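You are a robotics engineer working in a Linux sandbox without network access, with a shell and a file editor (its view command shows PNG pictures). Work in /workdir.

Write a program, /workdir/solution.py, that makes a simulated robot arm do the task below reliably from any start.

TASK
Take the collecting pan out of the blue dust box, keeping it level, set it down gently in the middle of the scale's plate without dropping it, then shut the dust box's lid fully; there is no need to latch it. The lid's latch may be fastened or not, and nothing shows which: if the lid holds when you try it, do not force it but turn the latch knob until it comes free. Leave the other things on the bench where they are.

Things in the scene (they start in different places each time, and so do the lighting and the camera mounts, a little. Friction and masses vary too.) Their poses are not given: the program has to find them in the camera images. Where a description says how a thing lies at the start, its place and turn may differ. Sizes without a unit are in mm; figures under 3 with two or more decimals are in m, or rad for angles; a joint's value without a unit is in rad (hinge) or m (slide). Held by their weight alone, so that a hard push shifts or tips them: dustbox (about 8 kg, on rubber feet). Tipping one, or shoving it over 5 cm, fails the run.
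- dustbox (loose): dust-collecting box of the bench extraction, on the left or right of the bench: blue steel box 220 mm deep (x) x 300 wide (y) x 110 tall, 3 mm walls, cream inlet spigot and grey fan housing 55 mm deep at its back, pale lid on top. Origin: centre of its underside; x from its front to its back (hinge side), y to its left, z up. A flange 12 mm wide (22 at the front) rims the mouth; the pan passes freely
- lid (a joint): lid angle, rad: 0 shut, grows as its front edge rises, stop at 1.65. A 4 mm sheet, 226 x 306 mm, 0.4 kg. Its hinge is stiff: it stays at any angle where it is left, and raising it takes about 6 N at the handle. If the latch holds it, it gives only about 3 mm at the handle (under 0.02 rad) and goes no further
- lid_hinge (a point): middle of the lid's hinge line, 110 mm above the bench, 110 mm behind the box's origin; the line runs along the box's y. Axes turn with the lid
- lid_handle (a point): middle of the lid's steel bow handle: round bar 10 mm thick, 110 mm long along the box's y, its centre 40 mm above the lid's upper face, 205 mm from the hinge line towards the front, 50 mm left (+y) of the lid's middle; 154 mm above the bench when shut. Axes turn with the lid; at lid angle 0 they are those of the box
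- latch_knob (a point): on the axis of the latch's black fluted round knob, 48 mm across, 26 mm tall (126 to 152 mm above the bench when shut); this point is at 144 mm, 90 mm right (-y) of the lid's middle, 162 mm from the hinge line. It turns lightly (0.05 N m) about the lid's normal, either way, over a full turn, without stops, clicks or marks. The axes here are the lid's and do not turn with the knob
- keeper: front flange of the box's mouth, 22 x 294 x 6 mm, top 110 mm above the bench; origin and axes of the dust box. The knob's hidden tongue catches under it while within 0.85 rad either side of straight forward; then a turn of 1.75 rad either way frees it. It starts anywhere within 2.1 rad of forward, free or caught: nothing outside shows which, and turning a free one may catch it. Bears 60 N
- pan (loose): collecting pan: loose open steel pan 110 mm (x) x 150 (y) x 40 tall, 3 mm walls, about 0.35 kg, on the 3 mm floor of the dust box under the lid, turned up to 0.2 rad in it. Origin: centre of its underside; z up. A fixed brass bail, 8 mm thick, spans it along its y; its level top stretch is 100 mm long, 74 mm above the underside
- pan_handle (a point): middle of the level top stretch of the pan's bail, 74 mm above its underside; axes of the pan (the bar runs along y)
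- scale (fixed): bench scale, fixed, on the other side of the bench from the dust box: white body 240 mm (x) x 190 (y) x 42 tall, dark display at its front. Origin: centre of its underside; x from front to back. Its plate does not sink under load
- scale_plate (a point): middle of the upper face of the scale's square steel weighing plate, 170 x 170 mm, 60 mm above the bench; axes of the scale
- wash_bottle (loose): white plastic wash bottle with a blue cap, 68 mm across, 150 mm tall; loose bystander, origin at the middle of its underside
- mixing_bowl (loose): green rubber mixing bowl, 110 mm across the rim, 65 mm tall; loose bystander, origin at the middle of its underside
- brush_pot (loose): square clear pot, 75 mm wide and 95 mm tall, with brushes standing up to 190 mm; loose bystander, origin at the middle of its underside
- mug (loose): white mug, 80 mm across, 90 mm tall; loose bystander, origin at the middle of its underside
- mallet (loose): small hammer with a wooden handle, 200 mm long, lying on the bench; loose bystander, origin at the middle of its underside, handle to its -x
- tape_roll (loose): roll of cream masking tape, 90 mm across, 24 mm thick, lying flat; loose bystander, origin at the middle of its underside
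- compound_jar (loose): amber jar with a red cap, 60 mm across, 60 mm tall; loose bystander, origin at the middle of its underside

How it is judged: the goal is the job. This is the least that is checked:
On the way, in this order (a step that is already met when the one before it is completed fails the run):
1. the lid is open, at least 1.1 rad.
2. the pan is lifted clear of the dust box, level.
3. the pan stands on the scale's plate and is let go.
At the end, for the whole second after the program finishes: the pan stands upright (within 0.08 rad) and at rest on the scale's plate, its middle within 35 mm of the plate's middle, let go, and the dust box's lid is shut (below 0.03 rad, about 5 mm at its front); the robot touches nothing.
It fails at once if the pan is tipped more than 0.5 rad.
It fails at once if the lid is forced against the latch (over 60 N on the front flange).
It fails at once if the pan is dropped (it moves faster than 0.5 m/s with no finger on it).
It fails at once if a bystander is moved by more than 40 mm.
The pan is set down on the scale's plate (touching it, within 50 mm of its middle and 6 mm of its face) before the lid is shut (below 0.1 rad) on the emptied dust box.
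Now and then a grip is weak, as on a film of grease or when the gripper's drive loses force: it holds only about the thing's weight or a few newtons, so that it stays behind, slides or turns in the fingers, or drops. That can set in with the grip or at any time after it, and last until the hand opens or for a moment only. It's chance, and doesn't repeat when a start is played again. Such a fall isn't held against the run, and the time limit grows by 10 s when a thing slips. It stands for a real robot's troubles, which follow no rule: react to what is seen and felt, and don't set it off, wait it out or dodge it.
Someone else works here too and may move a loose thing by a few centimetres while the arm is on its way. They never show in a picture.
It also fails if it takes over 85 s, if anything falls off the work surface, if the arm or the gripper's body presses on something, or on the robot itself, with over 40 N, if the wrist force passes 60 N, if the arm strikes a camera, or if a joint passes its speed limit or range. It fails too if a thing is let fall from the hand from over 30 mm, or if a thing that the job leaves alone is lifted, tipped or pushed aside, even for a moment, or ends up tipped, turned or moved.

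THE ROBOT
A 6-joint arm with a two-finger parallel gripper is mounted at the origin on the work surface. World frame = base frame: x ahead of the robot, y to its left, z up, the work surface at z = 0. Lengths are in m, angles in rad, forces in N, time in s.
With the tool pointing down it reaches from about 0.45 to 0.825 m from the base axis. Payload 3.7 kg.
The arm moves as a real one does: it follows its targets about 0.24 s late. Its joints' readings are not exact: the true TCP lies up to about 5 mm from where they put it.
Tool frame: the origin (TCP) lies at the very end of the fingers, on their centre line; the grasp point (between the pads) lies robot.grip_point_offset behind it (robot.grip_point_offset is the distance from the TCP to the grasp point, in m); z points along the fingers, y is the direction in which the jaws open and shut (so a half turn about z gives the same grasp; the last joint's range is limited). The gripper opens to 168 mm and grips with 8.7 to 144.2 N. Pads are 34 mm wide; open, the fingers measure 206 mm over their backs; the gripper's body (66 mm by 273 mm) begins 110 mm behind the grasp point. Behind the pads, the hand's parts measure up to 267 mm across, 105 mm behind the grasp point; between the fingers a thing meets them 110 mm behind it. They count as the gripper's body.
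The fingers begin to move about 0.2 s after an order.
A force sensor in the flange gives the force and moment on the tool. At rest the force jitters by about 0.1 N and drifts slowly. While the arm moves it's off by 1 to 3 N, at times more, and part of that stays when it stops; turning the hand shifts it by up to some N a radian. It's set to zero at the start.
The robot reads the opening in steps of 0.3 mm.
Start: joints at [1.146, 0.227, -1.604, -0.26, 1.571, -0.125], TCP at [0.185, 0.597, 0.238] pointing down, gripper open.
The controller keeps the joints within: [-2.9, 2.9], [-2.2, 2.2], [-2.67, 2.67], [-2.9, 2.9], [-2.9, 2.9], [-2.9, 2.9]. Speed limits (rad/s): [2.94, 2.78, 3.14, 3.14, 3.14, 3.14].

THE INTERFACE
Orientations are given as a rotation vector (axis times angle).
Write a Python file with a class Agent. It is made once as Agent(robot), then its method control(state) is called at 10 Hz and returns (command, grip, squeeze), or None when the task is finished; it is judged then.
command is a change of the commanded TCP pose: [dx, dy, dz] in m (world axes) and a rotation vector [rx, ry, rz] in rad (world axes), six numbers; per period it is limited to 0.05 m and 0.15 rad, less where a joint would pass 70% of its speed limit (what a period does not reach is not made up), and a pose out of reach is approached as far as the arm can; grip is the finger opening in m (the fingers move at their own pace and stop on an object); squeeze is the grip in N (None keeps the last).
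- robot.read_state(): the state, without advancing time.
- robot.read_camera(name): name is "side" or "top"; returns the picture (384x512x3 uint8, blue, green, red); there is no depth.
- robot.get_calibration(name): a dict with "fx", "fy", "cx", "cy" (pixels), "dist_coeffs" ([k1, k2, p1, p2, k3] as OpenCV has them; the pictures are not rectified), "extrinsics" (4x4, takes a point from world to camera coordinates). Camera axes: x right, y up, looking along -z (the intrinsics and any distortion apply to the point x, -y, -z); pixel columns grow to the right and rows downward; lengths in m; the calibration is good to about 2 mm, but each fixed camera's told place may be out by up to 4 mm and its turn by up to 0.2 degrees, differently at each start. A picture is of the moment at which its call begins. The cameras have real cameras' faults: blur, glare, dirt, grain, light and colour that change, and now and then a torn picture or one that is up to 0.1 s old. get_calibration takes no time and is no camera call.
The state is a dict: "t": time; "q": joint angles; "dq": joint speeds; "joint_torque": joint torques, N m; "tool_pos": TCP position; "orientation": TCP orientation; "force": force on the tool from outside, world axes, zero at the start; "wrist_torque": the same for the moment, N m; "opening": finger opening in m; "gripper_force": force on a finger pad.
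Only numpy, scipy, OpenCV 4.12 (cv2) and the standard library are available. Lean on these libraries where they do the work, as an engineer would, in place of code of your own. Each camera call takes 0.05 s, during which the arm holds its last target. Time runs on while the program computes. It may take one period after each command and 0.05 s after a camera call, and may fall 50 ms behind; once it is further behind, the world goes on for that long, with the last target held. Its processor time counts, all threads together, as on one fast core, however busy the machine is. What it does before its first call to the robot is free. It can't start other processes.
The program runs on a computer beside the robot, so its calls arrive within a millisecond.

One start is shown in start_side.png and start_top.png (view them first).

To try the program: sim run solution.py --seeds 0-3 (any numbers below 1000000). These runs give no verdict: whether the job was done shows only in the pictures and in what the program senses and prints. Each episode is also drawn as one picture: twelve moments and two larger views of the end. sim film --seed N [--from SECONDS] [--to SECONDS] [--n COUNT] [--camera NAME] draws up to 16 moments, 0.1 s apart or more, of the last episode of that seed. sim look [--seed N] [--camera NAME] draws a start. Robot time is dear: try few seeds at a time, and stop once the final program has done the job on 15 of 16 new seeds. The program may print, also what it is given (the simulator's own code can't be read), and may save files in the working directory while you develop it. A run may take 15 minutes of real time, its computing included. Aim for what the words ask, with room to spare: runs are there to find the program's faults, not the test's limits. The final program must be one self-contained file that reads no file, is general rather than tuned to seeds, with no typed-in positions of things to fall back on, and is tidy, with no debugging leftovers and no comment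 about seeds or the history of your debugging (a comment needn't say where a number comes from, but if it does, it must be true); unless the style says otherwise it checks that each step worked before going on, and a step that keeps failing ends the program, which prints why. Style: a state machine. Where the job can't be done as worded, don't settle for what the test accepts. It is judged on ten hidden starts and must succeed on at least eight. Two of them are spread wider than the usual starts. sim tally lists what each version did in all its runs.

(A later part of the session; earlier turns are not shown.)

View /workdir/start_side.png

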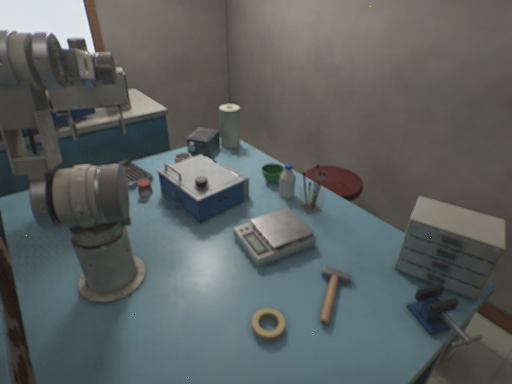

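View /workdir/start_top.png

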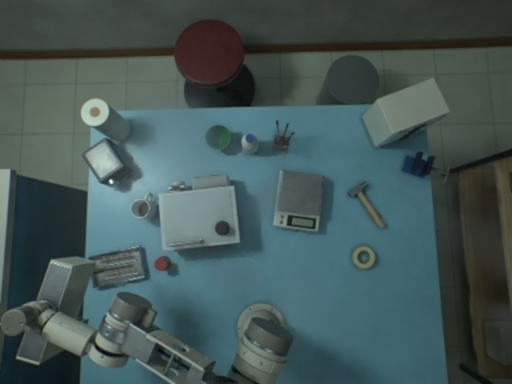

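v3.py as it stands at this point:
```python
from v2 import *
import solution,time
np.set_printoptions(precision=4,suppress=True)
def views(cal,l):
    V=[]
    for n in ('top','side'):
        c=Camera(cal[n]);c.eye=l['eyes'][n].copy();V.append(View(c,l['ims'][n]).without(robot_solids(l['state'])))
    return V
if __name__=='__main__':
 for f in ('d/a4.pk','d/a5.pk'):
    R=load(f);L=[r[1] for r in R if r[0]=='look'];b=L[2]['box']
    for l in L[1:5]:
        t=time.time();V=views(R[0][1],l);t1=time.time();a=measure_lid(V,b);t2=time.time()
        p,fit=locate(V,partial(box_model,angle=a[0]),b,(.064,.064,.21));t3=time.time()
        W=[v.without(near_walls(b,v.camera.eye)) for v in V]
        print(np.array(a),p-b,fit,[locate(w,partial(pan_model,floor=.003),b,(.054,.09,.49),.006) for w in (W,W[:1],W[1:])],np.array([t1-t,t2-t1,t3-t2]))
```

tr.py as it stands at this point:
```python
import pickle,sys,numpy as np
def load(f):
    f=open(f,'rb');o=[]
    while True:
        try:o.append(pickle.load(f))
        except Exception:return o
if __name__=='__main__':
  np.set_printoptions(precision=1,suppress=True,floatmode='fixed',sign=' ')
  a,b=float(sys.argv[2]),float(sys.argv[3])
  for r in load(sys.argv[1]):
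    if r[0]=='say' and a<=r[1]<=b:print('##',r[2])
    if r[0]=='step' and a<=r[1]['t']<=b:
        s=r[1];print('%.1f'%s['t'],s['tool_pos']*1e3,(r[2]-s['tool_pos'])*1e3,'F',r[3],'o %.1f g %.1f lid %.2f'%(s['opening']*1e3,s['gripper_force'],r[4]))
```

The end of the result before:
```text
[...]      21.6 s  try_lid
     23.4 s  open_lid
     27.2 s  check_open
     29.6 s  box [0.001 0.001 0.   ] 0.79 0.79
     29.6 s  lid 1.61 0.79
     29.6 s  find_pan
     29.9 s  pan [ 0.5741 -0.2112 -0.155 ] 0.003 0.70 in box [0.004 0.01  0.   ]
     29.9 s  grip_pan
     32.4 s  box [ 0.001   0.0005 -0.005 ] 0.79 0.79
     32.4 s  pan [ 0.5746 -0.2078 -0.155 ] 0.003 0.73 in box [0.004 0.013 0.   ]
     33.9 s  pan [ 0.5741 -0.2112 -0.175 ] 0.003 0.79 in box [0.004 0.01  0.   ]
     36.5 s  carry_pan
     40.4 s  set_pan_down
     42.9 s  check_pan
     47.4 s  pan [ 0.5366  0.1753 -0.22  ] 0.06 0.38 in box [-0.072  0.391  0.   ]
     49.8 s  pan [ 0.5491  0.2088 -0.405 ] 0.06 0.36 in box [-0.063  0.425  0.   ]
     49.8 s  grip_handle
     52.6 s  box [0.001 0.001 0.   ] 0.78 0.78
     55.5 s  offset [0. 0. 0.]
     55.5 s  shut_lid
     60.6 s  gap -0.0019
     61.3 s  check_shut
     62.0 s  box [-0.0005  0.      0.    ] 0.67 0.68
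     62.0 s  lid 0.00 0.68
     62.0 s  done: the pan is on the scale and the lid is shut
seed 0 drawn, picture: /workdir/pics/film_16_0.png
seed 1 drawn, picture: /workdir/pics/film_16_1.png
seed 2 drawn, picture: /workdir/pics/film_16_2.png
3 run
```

View /workdir/pics/film_16_2.png

```bash
cd /workdir; cat > v4.py <<'E'
from v3 import *
def show(f,times,at=None):
    R=load(f);L=[r[1] for r in R if r[0]=='look'];o=[]
    for t in times:
        l=min(L,key=lambda l:abs(l['state']['t']-t));V=views(R[0][1],l)
        c=l['pan'] if (at is None and l['pan'] is not None) else l[at or 'box']
        for v in V:
            u=v.camera.project(np.r_[c[:2],.07]);p=cv2.getRectSubPix(v.picture*(.6+.4*v.free[...,None]).astype('f4'),(75,75),tuple(map(float,u)))
            o.append(cv2.resize(p,None,fx=4,fy=4,interpolation=cv2.INTER_CUBIC)*1.4)
    return np.hstack(o)
def save(rows): cv2.imwrite('m.png',np.clip(np.vstack(rows),0,255).astype('u1'))
if __name__=='__main__':
  save([show('d/r12834.pk',[15.4,17.8,23.1]),show('d/r8319.pk',[14.3,16.8,18.4]),show('d/r25304.pk',[47.4,49.8,62],'scale'),show('d/r8319.pk',[31,31.3,41],'scale')])
E
python3 v4.py; python3 tr.py d/r25304.pk 5.8 16.5 | cut -c1-110;  python3 tr.py d/r25304.pk 34.8 43| cut -c1-110; python3 tr.py d/r25304.pk 58 61.5| cut -c1-110
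```

View /workdir/m.png

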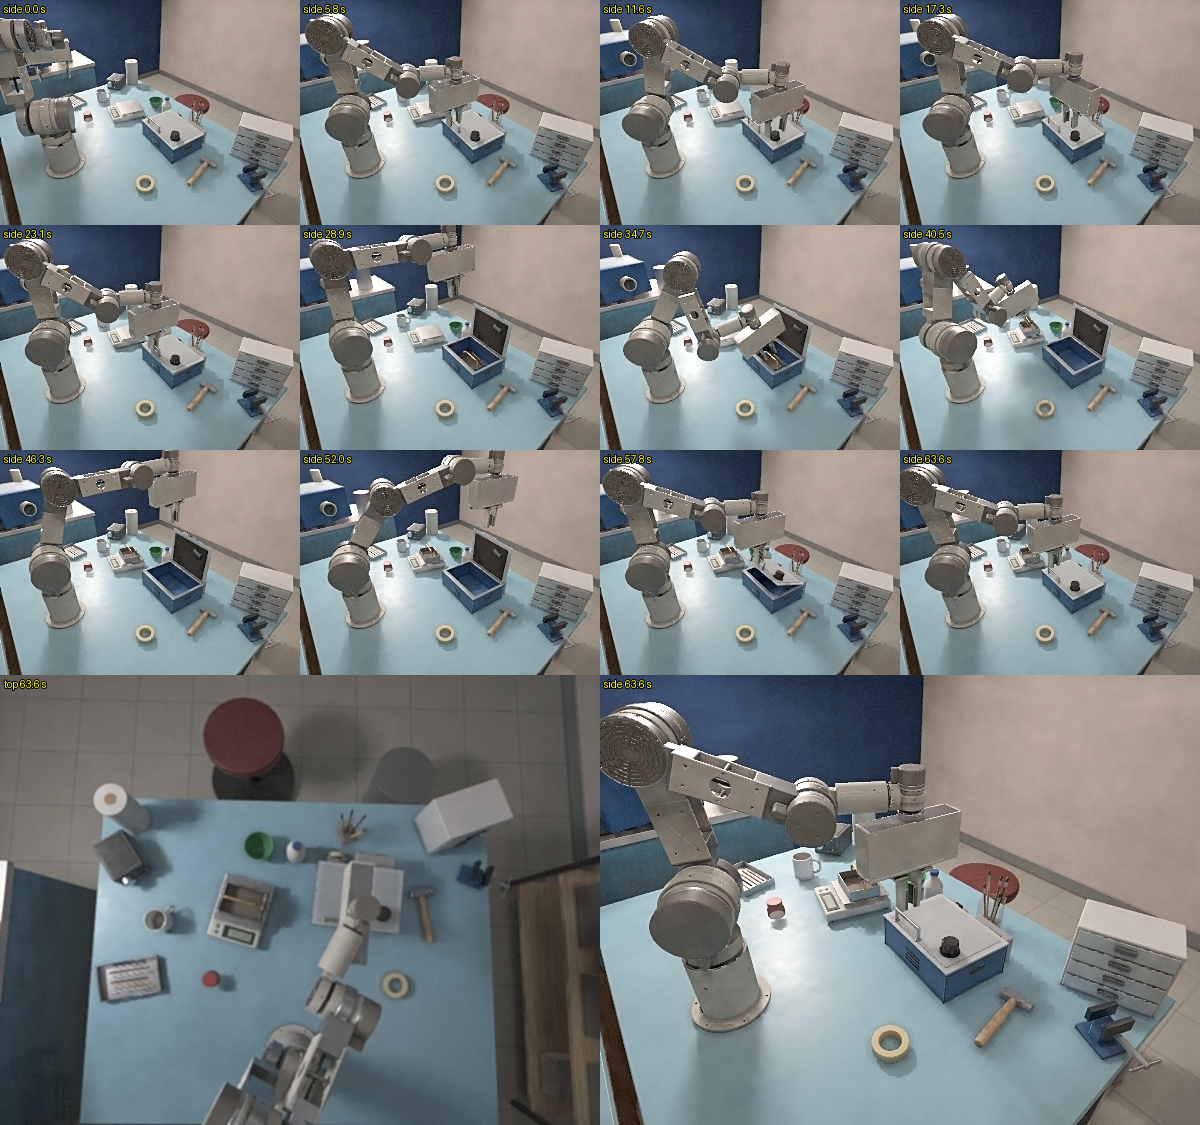

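```text
5.8 [ 480.2 -161.4  143.5] [-0.1 -0.1 -5.0] F [-0.9 -1.0 -0.2] o 45.0 g 0.0 lid 0.00
6.0 [ 480.1 -161.3  141.0] [ 0.0 -0.2 -2.5] F [-0.9 -0.3 -0.8] o 45.0 g 0.0 lid 0.00
6.0 [ 480.0 -161.3  139.5] [ 0.1 -0.2 -1.0] F [-1.2 -0.3 -0.5] o 45.0 g 0.0 lid 0.00
6.2 [ 480.1 -161.4  139.1] [-0.0 -0.2 -0.6] F [ 0.0  0.0  0.0] o 45.0 g 0.0 lid 0.00
6.2 [ 480.3 -161.4  139.0] [-0.1 -0.1 -0.5] F [ 0.2 -0.5 -0.0] o 45.0 g 0.0 lid 0.00
6.3 [ 480.3 -161.4  139.0] [-0.2 -0.1 -0.5] F [ 0.2 -0.3  0.2] o 45.0 g 0.0 lid 0.00
6.5 [ 480.3 -161.4  138.8] [-0.1 -0.1 -0.3] F [ 0.1 -0.6  0.2] o 35.3 g 0.0 lid 0.00
6.5 [ 480.2 -161.4  138.8] [-0.1 -0.1 -0.3] F [ 0.2 -0.5 -0.1] o 20.4 g 0.0 lid 0.00
6.7 [ 479.8 -161.4  138.4] [ 0.3 -0.1  0.1] F [-19.9   6.3  19.8] o 13.4 g 10.1 lid 0.00
6.8 [ 479.8 -161.4  138.4] [-0.2 -0.0  0.1] F [-19.5   6.5  19.9] o 13.4 g 10.0 lid 0.00
6.8 [ 479.8 -161.4  138.4] [-0.8  0.0  0.1] F [-19.4   6.3  20.0] o 13.4 g 10.0 lid 0.00
7.0 [ 479.7 -161.4  138.4] [-1.3  0.1  0.1] F [-19.3   6.2  21.1] o 13.1 g 10.0 lid 0.00
7.0 [ 479.4 -161.4  138.4] [-1.5  0.1  0.1] F [-19.5   5.9  21.4] o 12.5 g 10.0 lid 0.00
7.2 [ 478.9 -161.4  138.4] [-1.4  0.1  0.1] F [-19.5   6.3  21.3] o 11.6 g 10.0 lid 0.00
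7.2 [ 478.4 -161.3  138.4] [-1.1  0.1  0.1] F [-20.2   6.0  20.8] o 10.3 g 10.0 lid 0.00
7.3 [ 478.0 -161.3  138.5] [-0.9  0.0  0.0] F [-13.4   4.7  16.0] o 9.7 g 10.0 lid 0.00
7.5 [ 477.9 -161.2  138.5] [-0.8  0.0 -0.0] F [-4.3  1.4  7.3] o 9.7 g 10.0 lid 0.00
7.5 [ 477.8 -161.2  138.6] [-0.8  0.0 -0.1] F [ 1.1 -1.0  2.7] o 9.7 g 10.0 lid 0.00
7.7 [ 477.8 -161.2  138.6] [-0.7 -0.0 -0.1] F [ 7.0 -3.8 -2.7] o 9.4 g 20.0 lid 0.00
## offset [-0.0031  0.0003  0.    ]
## try_lid
7.8 [ 477.7 -161.2  138.6] [-0.6 -0.1  0.2] F [10.2 -4.9 -6.2] o 9.4 g 20.0 lid 0.00
7.8 [ 477.7 -161.2  138.6] [-0.4 -0.1  1.0] F [10.7 -4.9 -6.3] o 9.4 g 20.0 lid 0.00
8.0 [ 477.7 -161.2  138.7] [-0.3 -0.1  1.7] F [11.3 -5.4 -8.7] o 9.4 g 20.0 lid 0.00
8.1 [ 477.7 -161.2  138.8] [-0.1 -0.1  2.3] F [ 14.9  -7.1 -10.2] o 9.4 g 20.0 lid 0.00
8.2 [ 477.7 -161.1  139.2] [ 0.0 -0.1  2.6] F [ 17.8  -8.4 -10.9] o 9.4 g 20.0 lid 0.00
8.2 [ 477.9 -161.1  139.8] [ 0.0 -0.1  2.7] F [ 17.2  -7.8 -11.1] o 9.4 g 20.0 lid 0.00
8.3 [ 478.0 -161.2  140.5] [ 0.1 -0.2  2.7] F [ 17.8  -7.8 -11.3] o 9.4 g 20.0 lid 0.00
8.4 [ 478.1 -161.2  141.2] [ 0.1 -0.2  2.8] F [ 21.2  -9.3 -15.7] o 9.7 g 20.0 lid 0.00
8.6 [ 478.2 -161.2  141.7] [ 0.2 -0.2  3.1] F [ 24.5 -11.0 -20.6] o 9.7 g 20.0 lid 0.00
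8.7 [ 477.9 -161.0  141.9] [ 0.0  0.0  0.0] F [ 21.8 -11.3 -21.3] o 9.7 g 20.0 lid 0.00
## the latch holds the lid
8.8 [ 477.8 -160.9  142.2] [-0.7 -0.3 -3.7] F [ 20.6 -11.0 -23.4] o 9.7 g 20.0 lid 0.00
8.8 [ 477.8 -160.9  142.3] [-0.7 -0.3 -3.8] F [ 17.8  -9.4 -22.3] o 9.4 g 20.0 lid 0.00
8.9 [ 477.8 -161.0  141.6] [-0.8 -0.2 -3.1] F [ 5.2 -3.8 -6.7] o 9.4 g 20.0 lid 0.00
9.1 [ 477.6 -161.0  140.3] [-0.5 -0.2 -1.8] F [ 2.4 -3.0 -1.4] o 9.4 g 20.0 lid 0.00
9.2 [ 477.2 -160.8  139.2] [-0.1 -0.4  5.1] F [ 0.0 -1.0 -0.6] o 18.2 g 0.0 lid 0.00
9.2 [ 477.2 -160.8  138.9] [-0.1 -0.4 17.1] F [-0.2 -1.0 -0.6] o 21.6 g 0.0 lid 0.00
9.3 [ 476.3 -160.4  139.0] [ 0.8 -0.8 28.7] F [ 0.2 -0.3 -1.1] o 21.9 g 0.0 lid 0.00
9.4 [ 475.8 -160.2  143.8] [ 1.2 -1.0 29.7] F [-0.2 -0.6 -1.7] o 21.9 g 0.0 lid 0.00
## turn_knob
9.6 [ 476.9 -160.8  154.1] [ 0.1 -0.4 27.6] F [ 0.2 -0.3 -0.7] o 21.9 g 0.0 lid 0.00
9.7 [ 477.7 -161.3  164.4] [-0.7  0.1 25.6] F [ 0.8 -1.3  0.6] o 21.9 g 0.0 lid 0.00
9.8 [ 477.5 -161.2  172.2] [  4.2 -14.0  17.8] F [-0.0 -0.7 -0.3] o 21.9 g 0.0 lid 0.00
9.8 [ 477.4 -161.2  179.8] [ 12.6 -42.1  10.2] F [-0.6  0.3 -1.0] o 31.6 g 0.0 lid 0.00
9.9 [ 479.7 -165.3  187.0] [ 16.9 -66.6   3.0] F [-0.9  2.1  0.2] o 46.5 g 0.0 lid 0.00
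10.1 [ 484.6 -178.5  191.2] [ 17.0 -82.4  -1.2] F [-0.3  1.9  1.4] o 62.0 g 0.0 lid 0.00
10.2 [ 490.3 -199.8  191.8] [ 14.4 -90.3  -1.8] F [-0.7  0.6 -0.3] o 76.3 g 0.0 lid 0.00
10.2 [ 495.8 -225.5  191.1] [ 10.0 -79.3  -1.1] F [-0.1 -1.0 -0.1] o 79.6 g 0.0 lid 0.00
10.3 [ 500.5 -253.1  190.7] [  5.4 -51.7 -13.9] F [ 0.3 -1.2 -0.4] o 80.0 g 0.0 lid 0.00
10.4 [ 503.3 -277.9  189.7] [  2.6 -26.9 -26.2] F [-0.0 -2.3  0.5] o 80.0 g 0.0 lid 0.00
10.6 [ 504.3 -293.8  185.4] [  1.6 -11.0 -21.9] F [ 0.2 -2.5  0.8] o 80.0 g 0.0 lid 0.00
10.7 [ 505.3 -300.5  177.4] [  0.6  -4.3 -13.9] F [ 0.8 -1.2  0.0] o 80.0 g 0.0 lid 0.00
10.8 [ 505.5 -302.0  169.5] [ 0.4 -2.8 -6.0] F [ 0.2 -0.8 -1.5] o 80.0 g 0.0 lid 0.00
10.8 [ 505.8 -302.7  166.0] [ 0.1 -2.1 -2.5] F [-0.3 -1.1 -0.7] o 80.0 g 0.0 lid 0.00
## box [-0.001   0.0015  0.01  ] 0.69 0.68
10.9 [ 506.3 -303.7  165.5] [-0.4 -1.1 -3.4] F [ 0.0  0.0  0.0] o 80.0 g 0.0 lid 0.00
11.2 [ 506.3 -304.5  164.7] [-0.4 -0.3 -5.5] F [-0.1  0.5 -0.2] o 80.0 g 0.0 lid 0.00
11.2 [ 506.2 -304.6  164.0] [-0.3 -0.2 -7.5] F [-0.7  0.7  0.4] o 80.0 g 0.0 lid 0.00
11.3 [ 506.2 -304.7  162.4] [-0.3 -0.1 -8.8] F [-0.3  0.2  0.5] o 80.0 g 0.0 lid 0.00
11.4 [ 506.0 -304.7  159.9] [-0.2 -0.1 -9.1] F [-0.6  0.1  0.4] o 80.0 g 0.0 lid 0.00
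11.6 [ 505.9 -304.6  157.1] [-0.1 -0.2 -9.1] F [-0.4  0.5  0.4] o 80.0 g 0.0 lid 0.00
11.7 [ 505.9 -304.6  154.3] [-0.0 -0.2 -9.1] F [-0.2  0.1  0.2] o 80.0 g 0.0 lid 0.00
11.8 [ 505.9 -304.6  151.6] [-0.1 -0.2 -9.2] F [ 0.4  0.5  0.7] o 80.0 g 0.0 lid 0.00
11.8 [ 505.9 -304.6  148.8] [-0.1 -0.2 -9.3] F [ 0.3  0.2  0.6] o 80.0 g 0.0 lid 0.00
11.9 [ 505.9 -304.7  146.0] [-0.1 -0.1 -9.3] F [-0.0  0.4  1.1] o 80.0 g 0.0 lid 0.00
12.1 [ 505.9 -304.7  143.2] [-0.1 -0.1 -9.3] F [ 0.3  0.2  0.2] o 80.0 g 0.0 lid 0.00
12.2 [ 505.9 -304.7  140.4] [-0.1 -0.1 -7.9] F [-0.1  1.1  0.2] o 80.0 g 0.0 lid 0.00
12.2 [ 505.9 -304.7  137.6] [-0.1 -0.1 -5.1] F [ 0.2  0.4  0.1] o 80.0 g 0.0 lid 0.00
12.3 [ 505.8 -304.6  135.1] [ 0.0 -0.2 -2.6] F [ 0.4  0.2  0.2] o 80.0 g 0.0 lid 0.00
12.4 [ 505.8 -304.5  133.5] [ 0.1 -0.3 -1.0] F [-0.1  0.3 -0.1] o 80.0 g 0.0 lid 0.00
12.6 [ 505.9 -304.6  133.1] [-0.0 -0.2 -0.6] F [ 0.0  0.0  0.0] o 80.0 g 0.0 lid 0.00
12.7 [ 506.0 -304.7  133.0] [-0.1 -0.1 -0.5] F [-0.2  0.1  0.2] o 80.0 g 0.0 lid 0.00
12.8 [ 506.0 -304.7  133.0] [-0.2 -0.1 -0.5] F [-0.0  0.3  0.2] o 80.0 g 0.0 lid 0.00
12.8 [ 506.0 -304.7  132.9] [-0.1 -0.1 -0.4] F [-0.4  0.2  0.5] o 70.2 g 0.0 lid 0.00
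12.9 [ 506.0 -304.7  132.8] [-0.1 -0.1 -0.3] F [ 0.0 -0.1  0.3] o 55.6 g 0.0 lid 0.00
13.1 [ 506.3 -304.6  132.8] [-0.5 -0.2 -0.3] F [ 6.6 -5.5 -7.1] o 43.8 g 10.0 lid 0.00
13.2 [ 506.3 -304.6  132.8] [-0.4 -0.2 -0.3] F [ 5.8 -3.6 -2.9] o 43.8 g 10.0 lid 0.00
13.2 [ 506.4 -304.6  132.8] [-0.4 -0.2 -0.3] F [ 5.5 -3.6 -2.6] o 43.8 g 10.0 lid 0.00
13.3 [ 506.4 -304.6  132.8] [-0.4 -0.2 -0.3] F [ 5.5 -3.9 -3.1] o 43.8 g 12.0 lid 0.00
13.4 [ 506.4 -304.6  132.8] [-0.4 -0.2 -0.3] F [ 5.5 -3.8 -3.0] o 43.8 g 12.0 lid 0.00
13.6 [ 506.4 -304.6  132.8] [-0.3 -0.2 -0.3] F [ 5.7 -3.7 -3.2] o 43.8 g 12.0 lid 0.00
13.7 [ 506.4 -304.6  132.8] [-0.2 -0.3 -0.3] F [ 7.9 -3.4 -3.2] o 43.8 g 12.0 lid 0.00
13.8 [ 506.5 -304.6  132.8] [-0.2 -0.3 -0.3] F [ 9.2 -4.2 -3.9] o 43.8 g 12.0 lid 0.00
13.8 [ 506.7 -304.6  132.8] [-0.2 -0.3 -0.3] F [11.6 -6.6 -5.2] o 43.8 g 12.0 lid 0.00
13.9 [ 506.9 -304.6  132.8] [-0.3 -0.4 -0.3] F [14.2 -7.7 -6.4] o 43.8 g 12.0 lid 0.00
14.1 [ 507.1 -304.7  132.9] [-0.3 -0.4 -0.4] F [17.1 -9.4 -8.8] o 43.8 g 12.0 lid 0.00
14.2 [ 507.3 -304.8  132.9] [-0.3 -0.4 -0.4] F [ 18.6 -10.8  -9.7] o 43.8 g 12.0 lid 0.00
14.2 [ 507.5 -305.0  133.0] [-0.3 -0.4 -0.5] F [ 18.2 -12.0 -10.5] o 43.8 g 11.9 lid 0.00
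14.3 [ 507.7 -305.2  133.0] [-0.3 -0.4 -0.5] F [ 16.6 -14.6 -10.9] o 43.8 g 11.9 lid 0.00
14.4 [ 507.7 -305.6  133.0] [-0.2 -0.2 -0.5] F [ 15.1 -14.5 -10.3] o 43.8 g 11.9 lid 0.00
14.6 [ 507.7 -305.9  133.0] [-0.1 -0.1 -0.5] F [ 13.2 -13.8 -10.2] o 43.8 g 11.9 lid 0.00
14.7 [ 507.8 -306.1  133.0] [-0.2 -0.1 -0.4] F [ 12.5 -14.0  -8.8] o 43.8 g 11.9 lid 0.00
14.8 [ 507.9 -306.4  132.9] [-0.2 -0.0 -0.4] F [ 11.6 -13.8  -8.5] o 43.8 g 11.9 lid 0.00
14.8 [ 508.0 -306.6  132.9] [-0.2  0.1 -0.4] F [ 10.6 -13.2  -8.9] o 43.8 g 11.9 lid 0.00
14.9 [ 508.0 -306.9  132.9] [-0.3  0.2 -0.4] F [  9.2 -13.7  -8.1] o 43.8 g 11.9 lid 0.00
15.1 [ 508.0 -307.1  132.9] [-0.3  0.3 -0.4] F [  8.8 -12.7  -7.6] o 43.8 g 11.9 lid 0.00
15.2 [ 508.0 -307.4  132.9] [-0.3  0.4 -0.4] F [  7.9 -12.7  -7.3] o 43.8 g 11.9 lid 0.00
15.2 [ 507.9 -307.6  132.9] [-0.3  0.5 -0.4] F [  6.8 -12.5  -8.2] o 43.8 g 11.9 lid 0.00
15.3 [ 507.9 -307.8  132.9] [-0.3  0.6 -0.4] F [  6.5 -12.4  -6.9] o 43.8 g 11.9 lid 0.00
15.4 [ 507.8 -307.9  132.9] [-0.2  0.7 -0.4] F [  6.1 -12.5  -6.2] o 43.8 g 11.9 lid 0.00
15.6 [ 507.8 -307.9  132.9] [-0.2  0.8 -0.4] F [  6.1 -11.4  -6.3] o 43.8 g 11.9 lid 0.00
15.7 [ 507.8 -308.0  132.9] [-0.2  0.8 -0.4] F [  6.2 -11.1  -6.8] o 43.8 g 11.9 lid 0.00
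15.8 [ 507.4 -307.3  132.4] [ 0.2  0.1  0.2] F [-2.8  0.1 -0.1] o 53.5 g 0.0 lid 0.00
15.8 [ 507.3 -307.2  132.3] [ 0.3  0.0  6.9] F [-2.8  0.2  0.2] o 66.6 g 0.0 lid 0.00
15.9 [ 507.1 -307.1  132.1] [ 0.5 -0.1 20.4] F [-2.4  0.1  0.3] o 69.6 g 0.0 lid 0.00
16.1 [ 506.6 -306.6  132.9] [ 1.0 -0.5 32.9] F [-2.7 -0.0 -0.9] o 69.9 g 0.0 lid 0.00
16.1 [ 506.6 -306.5  139.0] [ 1.0 -0.6 33.5] F [-2.5 -0.5 -2.2] o 69.9 g 0.0 lid 0.00
## grip_handle
16.2 [ 507.5 -307.0  150.6] [ 0.1 -0.1 30.6] F [-2.2 -0.1 -0.2] o 69.9 g 0.0 lid 0.00
16.4 [ 508.3 -307.6  162.4] [-0.7  0.4 27.6] F [-1.3 -0.2  1.1] o 69.9 g 0.0 lid 0.00
16.4 [ 508.1 -307.4  171.2] [-0.8  4.0 18.8] F [-2.2  0.0 -0.4] o 69.9 g 0.0 lid 0.00
34.8 [ 569.7 -210.4   80.4] [ 3.8 -0.9 -8.4] F [ 0.5 -0.2  0.7] o 45.0 g 0.0 lid 1.60
34.9 [ 570.9 -210.7   77.9] [ 3.8 -0.8 -8.5] F [-0.1 -0.1  0.1] o 45.0 g 0.0 lid 1.60
35.0 [ 572.1 -210.9   75.3] [ 3.8 -0.8 -8.5] F [-0.5  0.3  1.2] o 45.0 g 0.0 lid 1.60
35.1 [ 573.3 -211.1   72.8] [ 3.8 -0.8 -8.5] F [ 0.5  0.3  0.5] o 45.0 g 0.0 lid 1.60
35.2 [ 574.5 -211.3   70.2] [ 3.2 -0.7 -7.2] F [ 0.2  0.8  0.7] o 45.0 g 0.0 lid 1.60
35.3 [ 575.6 -211.5   67.7] [ 2.0 -0.5 -4.7] F [ 0.6  0.6  0.3] o 45.0 g 0.0 lid 1.60
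35.4 [ 576.5 -211.6   65.2] [ 1.1 -0.4 -2.3] F [ 0.3  0.1  0.5] o 45.0 g 0.0 lid 1.60
35.5 [ 577.1 -211.6   63.7] [ 0.6 -0.4 -0.7] F [ 0.5  0.6  0.3] o 45.0 g 0.0 lid 1.60
35.6 [ 577.4 -211.7   63.4] [ 0.2 -0.3 -0.4] F [ 0.0  0.0  0.0] o 45.0 g 0.0 lid 1.60
35.7 [ 577.7 -211.9   63.6] [-0.0 -0.1 -0.6] F [ 0.1  0.4  0.2] o 45.0 g 0.0 lid 1.60
35.8 [ 577.8 -211.9   63.6] [-0.1 -0.1 -0.6] F [ 0.3  0.7 -0.1] o 45.0 g 0.0 lid 1.60
35.9 [ 577.8 -211.9   63.4] [-0.1 -0.1 -0.4] F [ 0.4  0.4  0.0] o 35.3 g 0.0 lid 1.60
36.0 [ 577.8 -211.9   63.3] [-0.1 -0.1 -0.3] F [ 0.6  0.7  0.1] o 20.4 g 0.0 lid 1.60
36.1 [ 577.7 -211.9   63.2] [-0.0 -0.1 -0.2] F [ 1.7 -0.2 -2.6] o 7.6 g 10.1 lid 1.60
36.2 [ 577.6 -212.0   63.1] [ 0.0 -0.0 -0.1] F [-0.1  0.6 -0.0] o 7.6 g 10.0 lid 1.60
36.3 [ 577.6 -211.9   63.1] [ 0.0 -0.0 -0.1] F [-0.1  0.5 -0.2] o 7.6 g 10.0 lid 1.60
36.4 [ 577.6 -212.0   63.1] [ 0.0 -0.0 -0.1] F [-0.5  1.0 -0.6] o 7.3 g 40.0 lid 1.60
## carry_pan
36.5 [ 577.6 -212.0   63.1] [ 0.0 -0.0  7.2] F [-0.1  1.1 -0.6] o 7.3 g 40.0 lid 1.60
36.6 [ 577.6 -212.0   63.1] [ 0.0 -0.0 21.8] F [ 0.4  0.7 -1.8] o 7.3 g 40.0 lid 1.60
36.7 [ 577.3 -211.8   63.7] [ 0.3 -0.2 35.8] F [ 0.8  0.5 -5.1] o 7.3 g 40.0 lid 1.60
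36.8 [ 576.7 -211.4   69.1] [ 1.0 -0.6 44.9] F [-0.4  0.9 -7.4] o 7.3 g 40.0 lid 1.60
36.9 [ 577.4 -211.8   81.6] [ 0.3 -0.2 47.1] F [-0.2  0.5 -6.2] o 7.3 g 40.0 lid 1.60
37.0 [ 578.1 -212.3   96.2] [-0.4  0.3 47.1] F [ 0.2  1.1 -5.1] o 7.3 g 40.0 lid 1.60
37.1 [ 578.4 -212.5  110.8] [-0.7  0.5 47.1] F [ 0.7  0.2 -4.9] o 7.3 g 40.0 lid 1.60
37.2 [ 578.3 -212.4  125.2] [-0.7  0.4 47.3] F [-0.3 -0.1 -5.1] o 7.3 g 40.0 lid 1.60
37.3 [ 577.7 -212.0  139.0] [-0.0  0.0 48.1] F [-0.2 -0.3 -5.3] o 7.3 g 40.0 lid 1.60
37.4 [ 577.7 -212.0  153.5] [-0.0  0.0 48.2] F [-0.4  1.2 -5.0] o 7.3 g 40.0 lid 1.60
37.5 [ 577.7 -212.0  168.1] [-0.0  0.0 40.9] F [ 0.1  0.1 -5.2] o 7.3 g 40.0 lid 1.60
37.6 [ 577.7 -212.0  182.7] [-2.0 12.0 26.3] F [ 0.8 -0.0 -4.8] o 7.3 g 40.0 lid 1.60
37.7 [ 578.0 -212.1  196.4] [-6.1 36.0 12.6] F [ 0.3 -0.8 -3.4] o 7.3 g 40.0 lid 1.60
37.8 [ 577.6 -209.2  205.2] [-9.5 57.2  3.8] F [ 0.4 -2.2 -2.2] o 7.3 g 40.0 lid 1.60
37.9 [ 575.6 -198.1  207.7] [-11.4  69.9   1.3] F [ 0.0 -2.6 -1.6] o 7.3 g 40.0 lid 1.60
38.0 [ 572.1 -178.2  206.5] [-11.7  74.0   2.5] F [ 0.4 -0.9 -3.3] o 7.3 g 40.0 lid 1.60
38.1 [ 569.0 -155.8  207.1] [-12.4  75.6   1.9] F [-0.1 -0.8 -5.2] o 7.3 g 40.0 lid 1.60
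38.2 [ 565.6 -132.6  207.6] [-12.8  76.3   1.4] F [-0.6  0.8 -4.9] o 7.3 g 40.0 lid 1.60
38.3 [ 562.0 -108.9  207.7] [-12.9  76.6   1.3] F [-1.6 -0.4 -5.4] o 7.3 g 40.0 lid 1.60
38.4 [558.1 -85.1 207.7] [-12.9  76.7   1.3] F [ 0.2 -0.6 -4.5] o 7.3 g 40.0 lid 1.60
38.5 [554.3 -61.2 207.7] [-12.9  76.8   1.3] F [-0.6  0.6 -4.9] o 7.3 g 40.0 lid 1.60
38.6 [550.4 -37.3 207.7] [-12.9  76.8   1.3] F [ 0.1  1.1 -4.2] o 7.3 g 40.0 lid 1.60
38.7 [546.8 -13.4 208.1] [-10.6  77.0   0.9] F [-0.5 -0.1 -4.7] o 7.3 g 40.0 lid 1.60
38.8 [ 543.0   10.5  208.3] [-4.4 77.2  0.7] F [-0.3  1.0 -6.1] o 7.3 g 40.0 lid 1.60
38.9 [ 539.6   34.4  208.1] [  1.4  77.4   0.9] F [-1.2  0.4 -4.5] o 7.3 g 40.0 lid 1.60
39.0 [ 538.0   58.3  208.2] [  5.5  77.7   0.8] F [-1.2 -0.1 -5.1] o 7.3 g 40.0 lid 1.60
39.1 [ 538.9   82.2  208.7] [  7.0  77.9   0.3] F [ 0.3 -0.2 -5.4] o 7.3 g 40.0 lid 1.60
39.2 [ 540.5  106.1  208.4] [  7.8  78.1   0.6] F [-0.5 -0.0 -4.9] o 7.3 g 40.0 lid 1.60
39.3 [ 542.4  130.1  208.1] [  7.1  66.2   0.9] F [-0.3 -0.0 -5.3] o 7.3 g 40.0 lid 1.60
39.4 [ 544.6  154.1  208.0] [ 4.9 42.2 -4.4] F [-0.0  1.1 -4.8] o 7.3 g 40.0 lid 1.60
39.5 [ 546.2  175.5  207.7] [  3.3  20.8 -14.7] F [-0.4  2.1 -4.5] o 7.3 g 40.0 lid 1.60
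39.6 [ 547.1  189.0  206.4] [  2.4   7.3 -24.2] F [-0.5  3.0 -2.6] o 7.3 g 40.0 lid 1.60
39.7 [ 548.1  193.5  202.1] [  1.4   2.8 -30.6] F [-0.5  1.0 -3.3] o 7.3 g 40.0 lid 1.60
39.8 [ 549.9  194.6  195.1] [ -0.4   1.7 -34.4] F [ 0.1  1.0 -2.7] o 7.3 g 40.0 lid 1.60
39.9 [ 550.2  194.9  184.9] [ -0.7   1.4 -34.8] F [-0.2  0.5 -4.6] o 7.3 g 40.0 lid 1.60
40.0 [ 550.1  195.1  174.1] [ -0.6   1.2 -34.8] F [-0.5  0.2 -4.3] o 7.3 g 40.0 lid 1.60
40.1 [ 550.2  195.3  163.6] [ -0.7   1.0 -29.6] F [-0.6  0.4 -4.4] o 7.3 g 40.0 lid 1.60
40.2 [ 550.2  195.3  152.9] [ -0.7   1.0 -18.9] F [-0.3 -0.3 -4.4] o 7.3 g 40.0 lid 1.60
40.3 [ 549.7  195.1  142.7] [-0.2  1.2 -8.8] F [ 0.3  1.0 -6.0] o 7.3 g 40.0 lid 1.60
## set_pan_down
40.4 [ 549.1  195.1  136.2] [ 0.4  1.2 -2.8] F [ 0.0  0.0  0.0] o 7.3 g 40.0 lid 1.60
40.5 [ 549.5  195.6  135.0] [ 0.0  0.6 -2.8] F [-1.7  0.5  1.2] o 7.3 g 40.0 lid 1.60
40.6 [ 550.1  196.2  135.7] [-0.5  0.1 -4.6] F [-1.3  0.6  2.1] o 7.3 g 40.0 lid 1.60
40.7 [ 550.2  196.5  135.3] [-0.7 -0.2 -5.3] F [-1.6  0.6  2.3] o 7.3 g 40.0 lid 1.60
40.8 [ 549.9  196.5  133.7] [-0.4 -0.2 -4.9] F [-1.0  1.0  2.0] o 7.3 g 40.0 lid 1.60
40.9 [ 549.7  196.5  131.9] [-0.2 -0.2 -4.3] F [-0.9  0.7  1.8] o 7.3 g 40.0 lid 1.60
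41.0 [ 549.6  196.4  130.5] [-0.1 -0.1 -4.0] F [-0.7  0.5  2.1] o 7.3 g 40.0 lid 1.60
41.1 [ 549.6  196.4  129.3] [-0.1 -0.1 -4.0] F [-1.3 -0.2  2.1] o 7.3 g 40.0 lid 1.60
41.2 [ 549.6  196.4  128.1] [-0.1 -0.1 -4.0] F [-1.1  0.1  2.2] o 7.3 g 40.0 lid 1.60
41.3 [ 549.6  196.4  127.0] [-0.1 -0.1 -4.0] F [-0.8  0.3  2.1] o 7.3 g 40.0 lid 1.60
41.4 [ 549.6  196.4  125.8] [-0.1 -0.1 -3.9] F [-1.0  0.5  2.2] o 7.3 g 40.0 lid 1.60
41.5 [ 549.6  196.4  124.6] [-0.1 -0.1 -3.9] F [-0.9  0.2  1.8] o 7.3 g 40.0 lid 1.60
41.6 [ 549.6  196.4  123.5] [-0.1 -0.1 -3.9] F [-0.9  0.6  2.0] o 7.3 g 40.0 lid 1.60
41.7 [ 549.6  196.4  122.3] [-0.1 -0.1 -3.9] F [-1.0  0.3  2.1] o 7.3 g 40.0 lid 1.60
41.8 [ 549.6  196.4  121.2] [-0.1 -0.1 -3.9] F [-1.3  0.2  1.6] o 7.3 g 40.0 lid 1.60
41.9 [ 549.6  196.4  120.0] [ 0.0  0.0  0.0] F [-2.1  0.3  3.2] o 7.3 g 40.0 lid 1.60
42.0 [ 550.1  196.3  119.8] [-0.5  0.1  0.2] F [-3.8  1.1 14.2] o 7.3 g 40.0 lid 1.60
42.1 [ 550.2  196.3  119.8] [-0.6  0.1  0.2] F [-0.0  0.9 10.3] o 7.3 g 40.0 lid 1.60
42.2 [ 550.0  196.2  119.8] [-0.4  0.2  0.2] F [ 0.2  0.9  9.5] o 7.3 g 40.0 lid 1.60
42.3 [ 549.6  196.1  119.7] [-0.0  0.3  0.4] F [-1.2  0.3  7.6] o 16.7 g 0.0 lid 1.60
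42.4 [ 549.6  196.2  119.9] [ 0.0  0.2  0.2] F [-1.1  0.3  7.5] o 31.6 g 0.0 lid 1.60
42.5 [ 549.5  196.3  119.9] [-2.7  0.9  6.2] F [-0.8  0.4  7.4] o 38.9 g 0.0 lid 1.60
42.6 [ 549.4  196.4  119.9] [-8.0  2.3 18.2] F [-0.7  0.2  7.1] o 39.8 g 0.0 lid 1.60
42.7 [ 548.7  196.7  121.1] [-12.8   3.5  29.1] F [-0.9 -0.6  5.7] o 40.1 g 0.0 lid 1.60
42.8 [ 545.7  197.6  126.0] [-12.5   3.4  30.3] F [-0.8  0.7  4.8] o 40.1 g 0.0 lid 1.60
## check_pan
42.9 [ 542.0  199.1  136.2] [-8.8  1.9 27.3] F [-0.9  0.0  5.7] o 40.1 g 0.0 lid 1.60
43.0 [ 538.8  200.8  147.8] [-5.7  0.2 30.3] F [-1.4  0.3  7.0] o 40.1 g 0.0 lid 1.60
58.0 [ 498.0 -164.2  193.9] [-16.7   2.6 -39.1] F [ 1.0 -3.5  0.4] o 9.4 g 20.0 lid 0.08
58.1 [ 492.6 -163.8  183.0] [-13.0   2.3 -34.1] F [ 3.0 -2.4 -0.6] o 9.4 g 20.0 lid 0.05
58.2 [ 488.0 -163.4  172.2] [ -8.4   1.9 -23.3] F [ 2.3 -3.9 -0.6] o 9.4 g 20.0 lid 0.05
58.3 [ 484.2 -163.0  162.1] [ -4.5   1.5 -13.2] F [ 5.9 -5.0 -2.1] o 9.4 g 20.0 lid 0.05
58.4 [ 482.0 -162.7  155.6] [-2.2  1.2 -6.8] F [ 8.9 -5.6 -2.7] o 9.4 g 20.0 lid 0.05
58.5 [ 481.1 -162.7  152.9] [-1.2  1.2 -4.2] F [ 8.4 -6.1 -2.1] o 9.4 g 20.0 lid 0.05
58.6 [ 480.9 -162.6  152.0] [-1.1  1.2 -3.7] F [ 7.1 -5.1 -0.6] o 9.4 g 20.0 lid 0.05
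58.7 [ 480.8 -162.6  151.5] [-1.3  1.2 -4.1] F [ 5.8 -5.0 -0.1] o 9.4 g 20.0 lid 0.05
58.8 [ 480.7 -162.6  151.1] [-1.4  1.2 -4.7] F [ 4.6 -4.8 -0.2] o 9.4 g 20.0 lid 0.05
58.9 [ 480.6 -162.6  150.5] [-1.6  1.2 -5.1] F [ 4.0 -4.8  0.2] o 9.4 g 20.0 lid 0.05
59.0 [ 480.3 -162.6  149.8] [-1.6  1.2 -5.2] F [ 4.3 -5.1 -0.1] o 9.4 g 20.0 lid 0.05
59.1 [ 480.1 -162.6  148.9] [-1.6  1.2 -5.3] F [ 4.3 -4.8 -0.1] o 9.4 g 20.0 lid 0.05
59.2 [ 479.8 -162.6  147.9] [-1.6  1.2 -5.3] F [ 3.6 -4.4 -0.3] o 9.4 g 20.0 lid 0.05
59.3 [ 479.6 -162.5  147.0] [-1.6  1.2 -5.3] F [ 3.0 -4.6  0.5] o 9.4 g 20.0 lid 0.05
59.4 [ 479.3 -162.5  146.1] [-1.6  1.2 -5.3] F [ 4.1 -5.0  0.7] o 9.4 g 20.0 lid 0.05
59.5 [ 479.1 -162.5  145.2] [-1.6  1.2 -5.3] F [ 4.1 -5.3 -0.2] o 9.4 g 20.0 lid 0.05
59.6 [ 478.8 -162.5  144.2] [-1.6  1.3 -5.4] F [ 4.3 -5.4  0.1] o 9.4 g 20.0 lid 0.05
59.7 [ 478.6 -162.5  143.3] [-1.7  1.3 -5.4] F [ 4.5 -4.8  0.1] o 9.4 g 20.0 lid 0.05
59.8 [ 478.4 -162.4  142.4] [-1.7  1.3 -5.4] F [ 5.0 -5.1  0.4] o 9.4 g 20.0 lid 0.05
59.9 [ 478.2 -162.4  141.5] [-1.7  1.3 -5.4] F [ 5.0 -4.9  0.3] o 9.4 g 20.0 lid 0.05
60.0 [ 477.9 -162.4  140.5] [-1.7  1.3 -5.4] F [ 5.2 -4.9 -0.2] o 9.4 g 20.0 lid 0.05
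60.1 [ 477.7 -162.4  139.6] [-1.8  1.3 -5.5] F [ 5.2 -4.9 -0.4] o 9.4 g 20.0 lid 0.05
60.2 [ 477.5 -162.4  138.7] [-1.8  1.3 -5.5] F [ 5.4 -5.1 -0.4] o 9.4 g 20.0 lid 0.05
60.3 [ 477.3 -162.4  137.8] [-1.9  1.3 -5.6] F [ 6.0 -5.4 -0.5] o 9.4 g 20.0 lid 0.05
60.4 [ 477.1 -162.4  137.0] [-1.9  1.3 -5.6] F [ 6.7 -4.9  1.4] o 9.4 g 20.0 lid 0.05
60.5 [ 477.2 -162.4  136.6] [ 0.0  0.0  0.0] F [-5.7  2.5 18.8] o 9.4 g 20.0 lid 0.05
## gap -0.0019
60.6 [ 477.3 -162.5  136.3] [-0.1  0.1  0.2] F [-12.6   5.7  29.6] o 9.4 g 20.0 lid 0.00
60.7 [ 477.3 -162.5  136.4] [-0.0  0.0  0.2] F [-7.7  4.5 21.1] o 9.4 g 20.0 lid 0.00
60.8 [ 477.1 -162.4  136.6] [ 0.1 -0.0 -0.1] F [ 2.0  0.2  3.5] o 9.4 g 20.0 lid 0.00
60.9 [ 476.6 -162.2  136.4] [ 0.7 -0.2  6.0] F [-0.1  0.2 -0.1] o 18.2 g 0.0 lid 0.00
61.0 [ 476.8 -162.3  136.7] [ 0.5 -0.1 17.3] F [-0.2  0.2 -0.1] o 21.6 g 0.0 lid 0.00
61.1 [ 476.4 -162.0  137.5] [ 0.8 -0.4 28.3] F [-0.2 -0.3 -1.4] o 21.9 g 0.0 lid 0.00
61.2 [ 476.2 -161.9  142.4] [ 1.0 -0.6 29.2] F [ 0.2  0.2 -1.8] o 21.9 g 0.0 lid 0.00
## check_shut
61.3 [ 477.1 -162.3  152.4] [ 0.1 -0.2 24.2] F [ 0.9  0.5 -0.7] o 21.9 g 0.0 lid 0.00
61.4 [ 477.9 -162.7  162.6] [-0.7  0.3 24.0] F [-0.8  0.2 -0.2] o 21.9 g 0.0 lid 0.00
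61.5 [ 477.9 -162.7  169.8] [-0.6  0.3 26.8] F [ 0.1 -0.2 -1.0] o 21.9 g 0.0 lid 0.00
```

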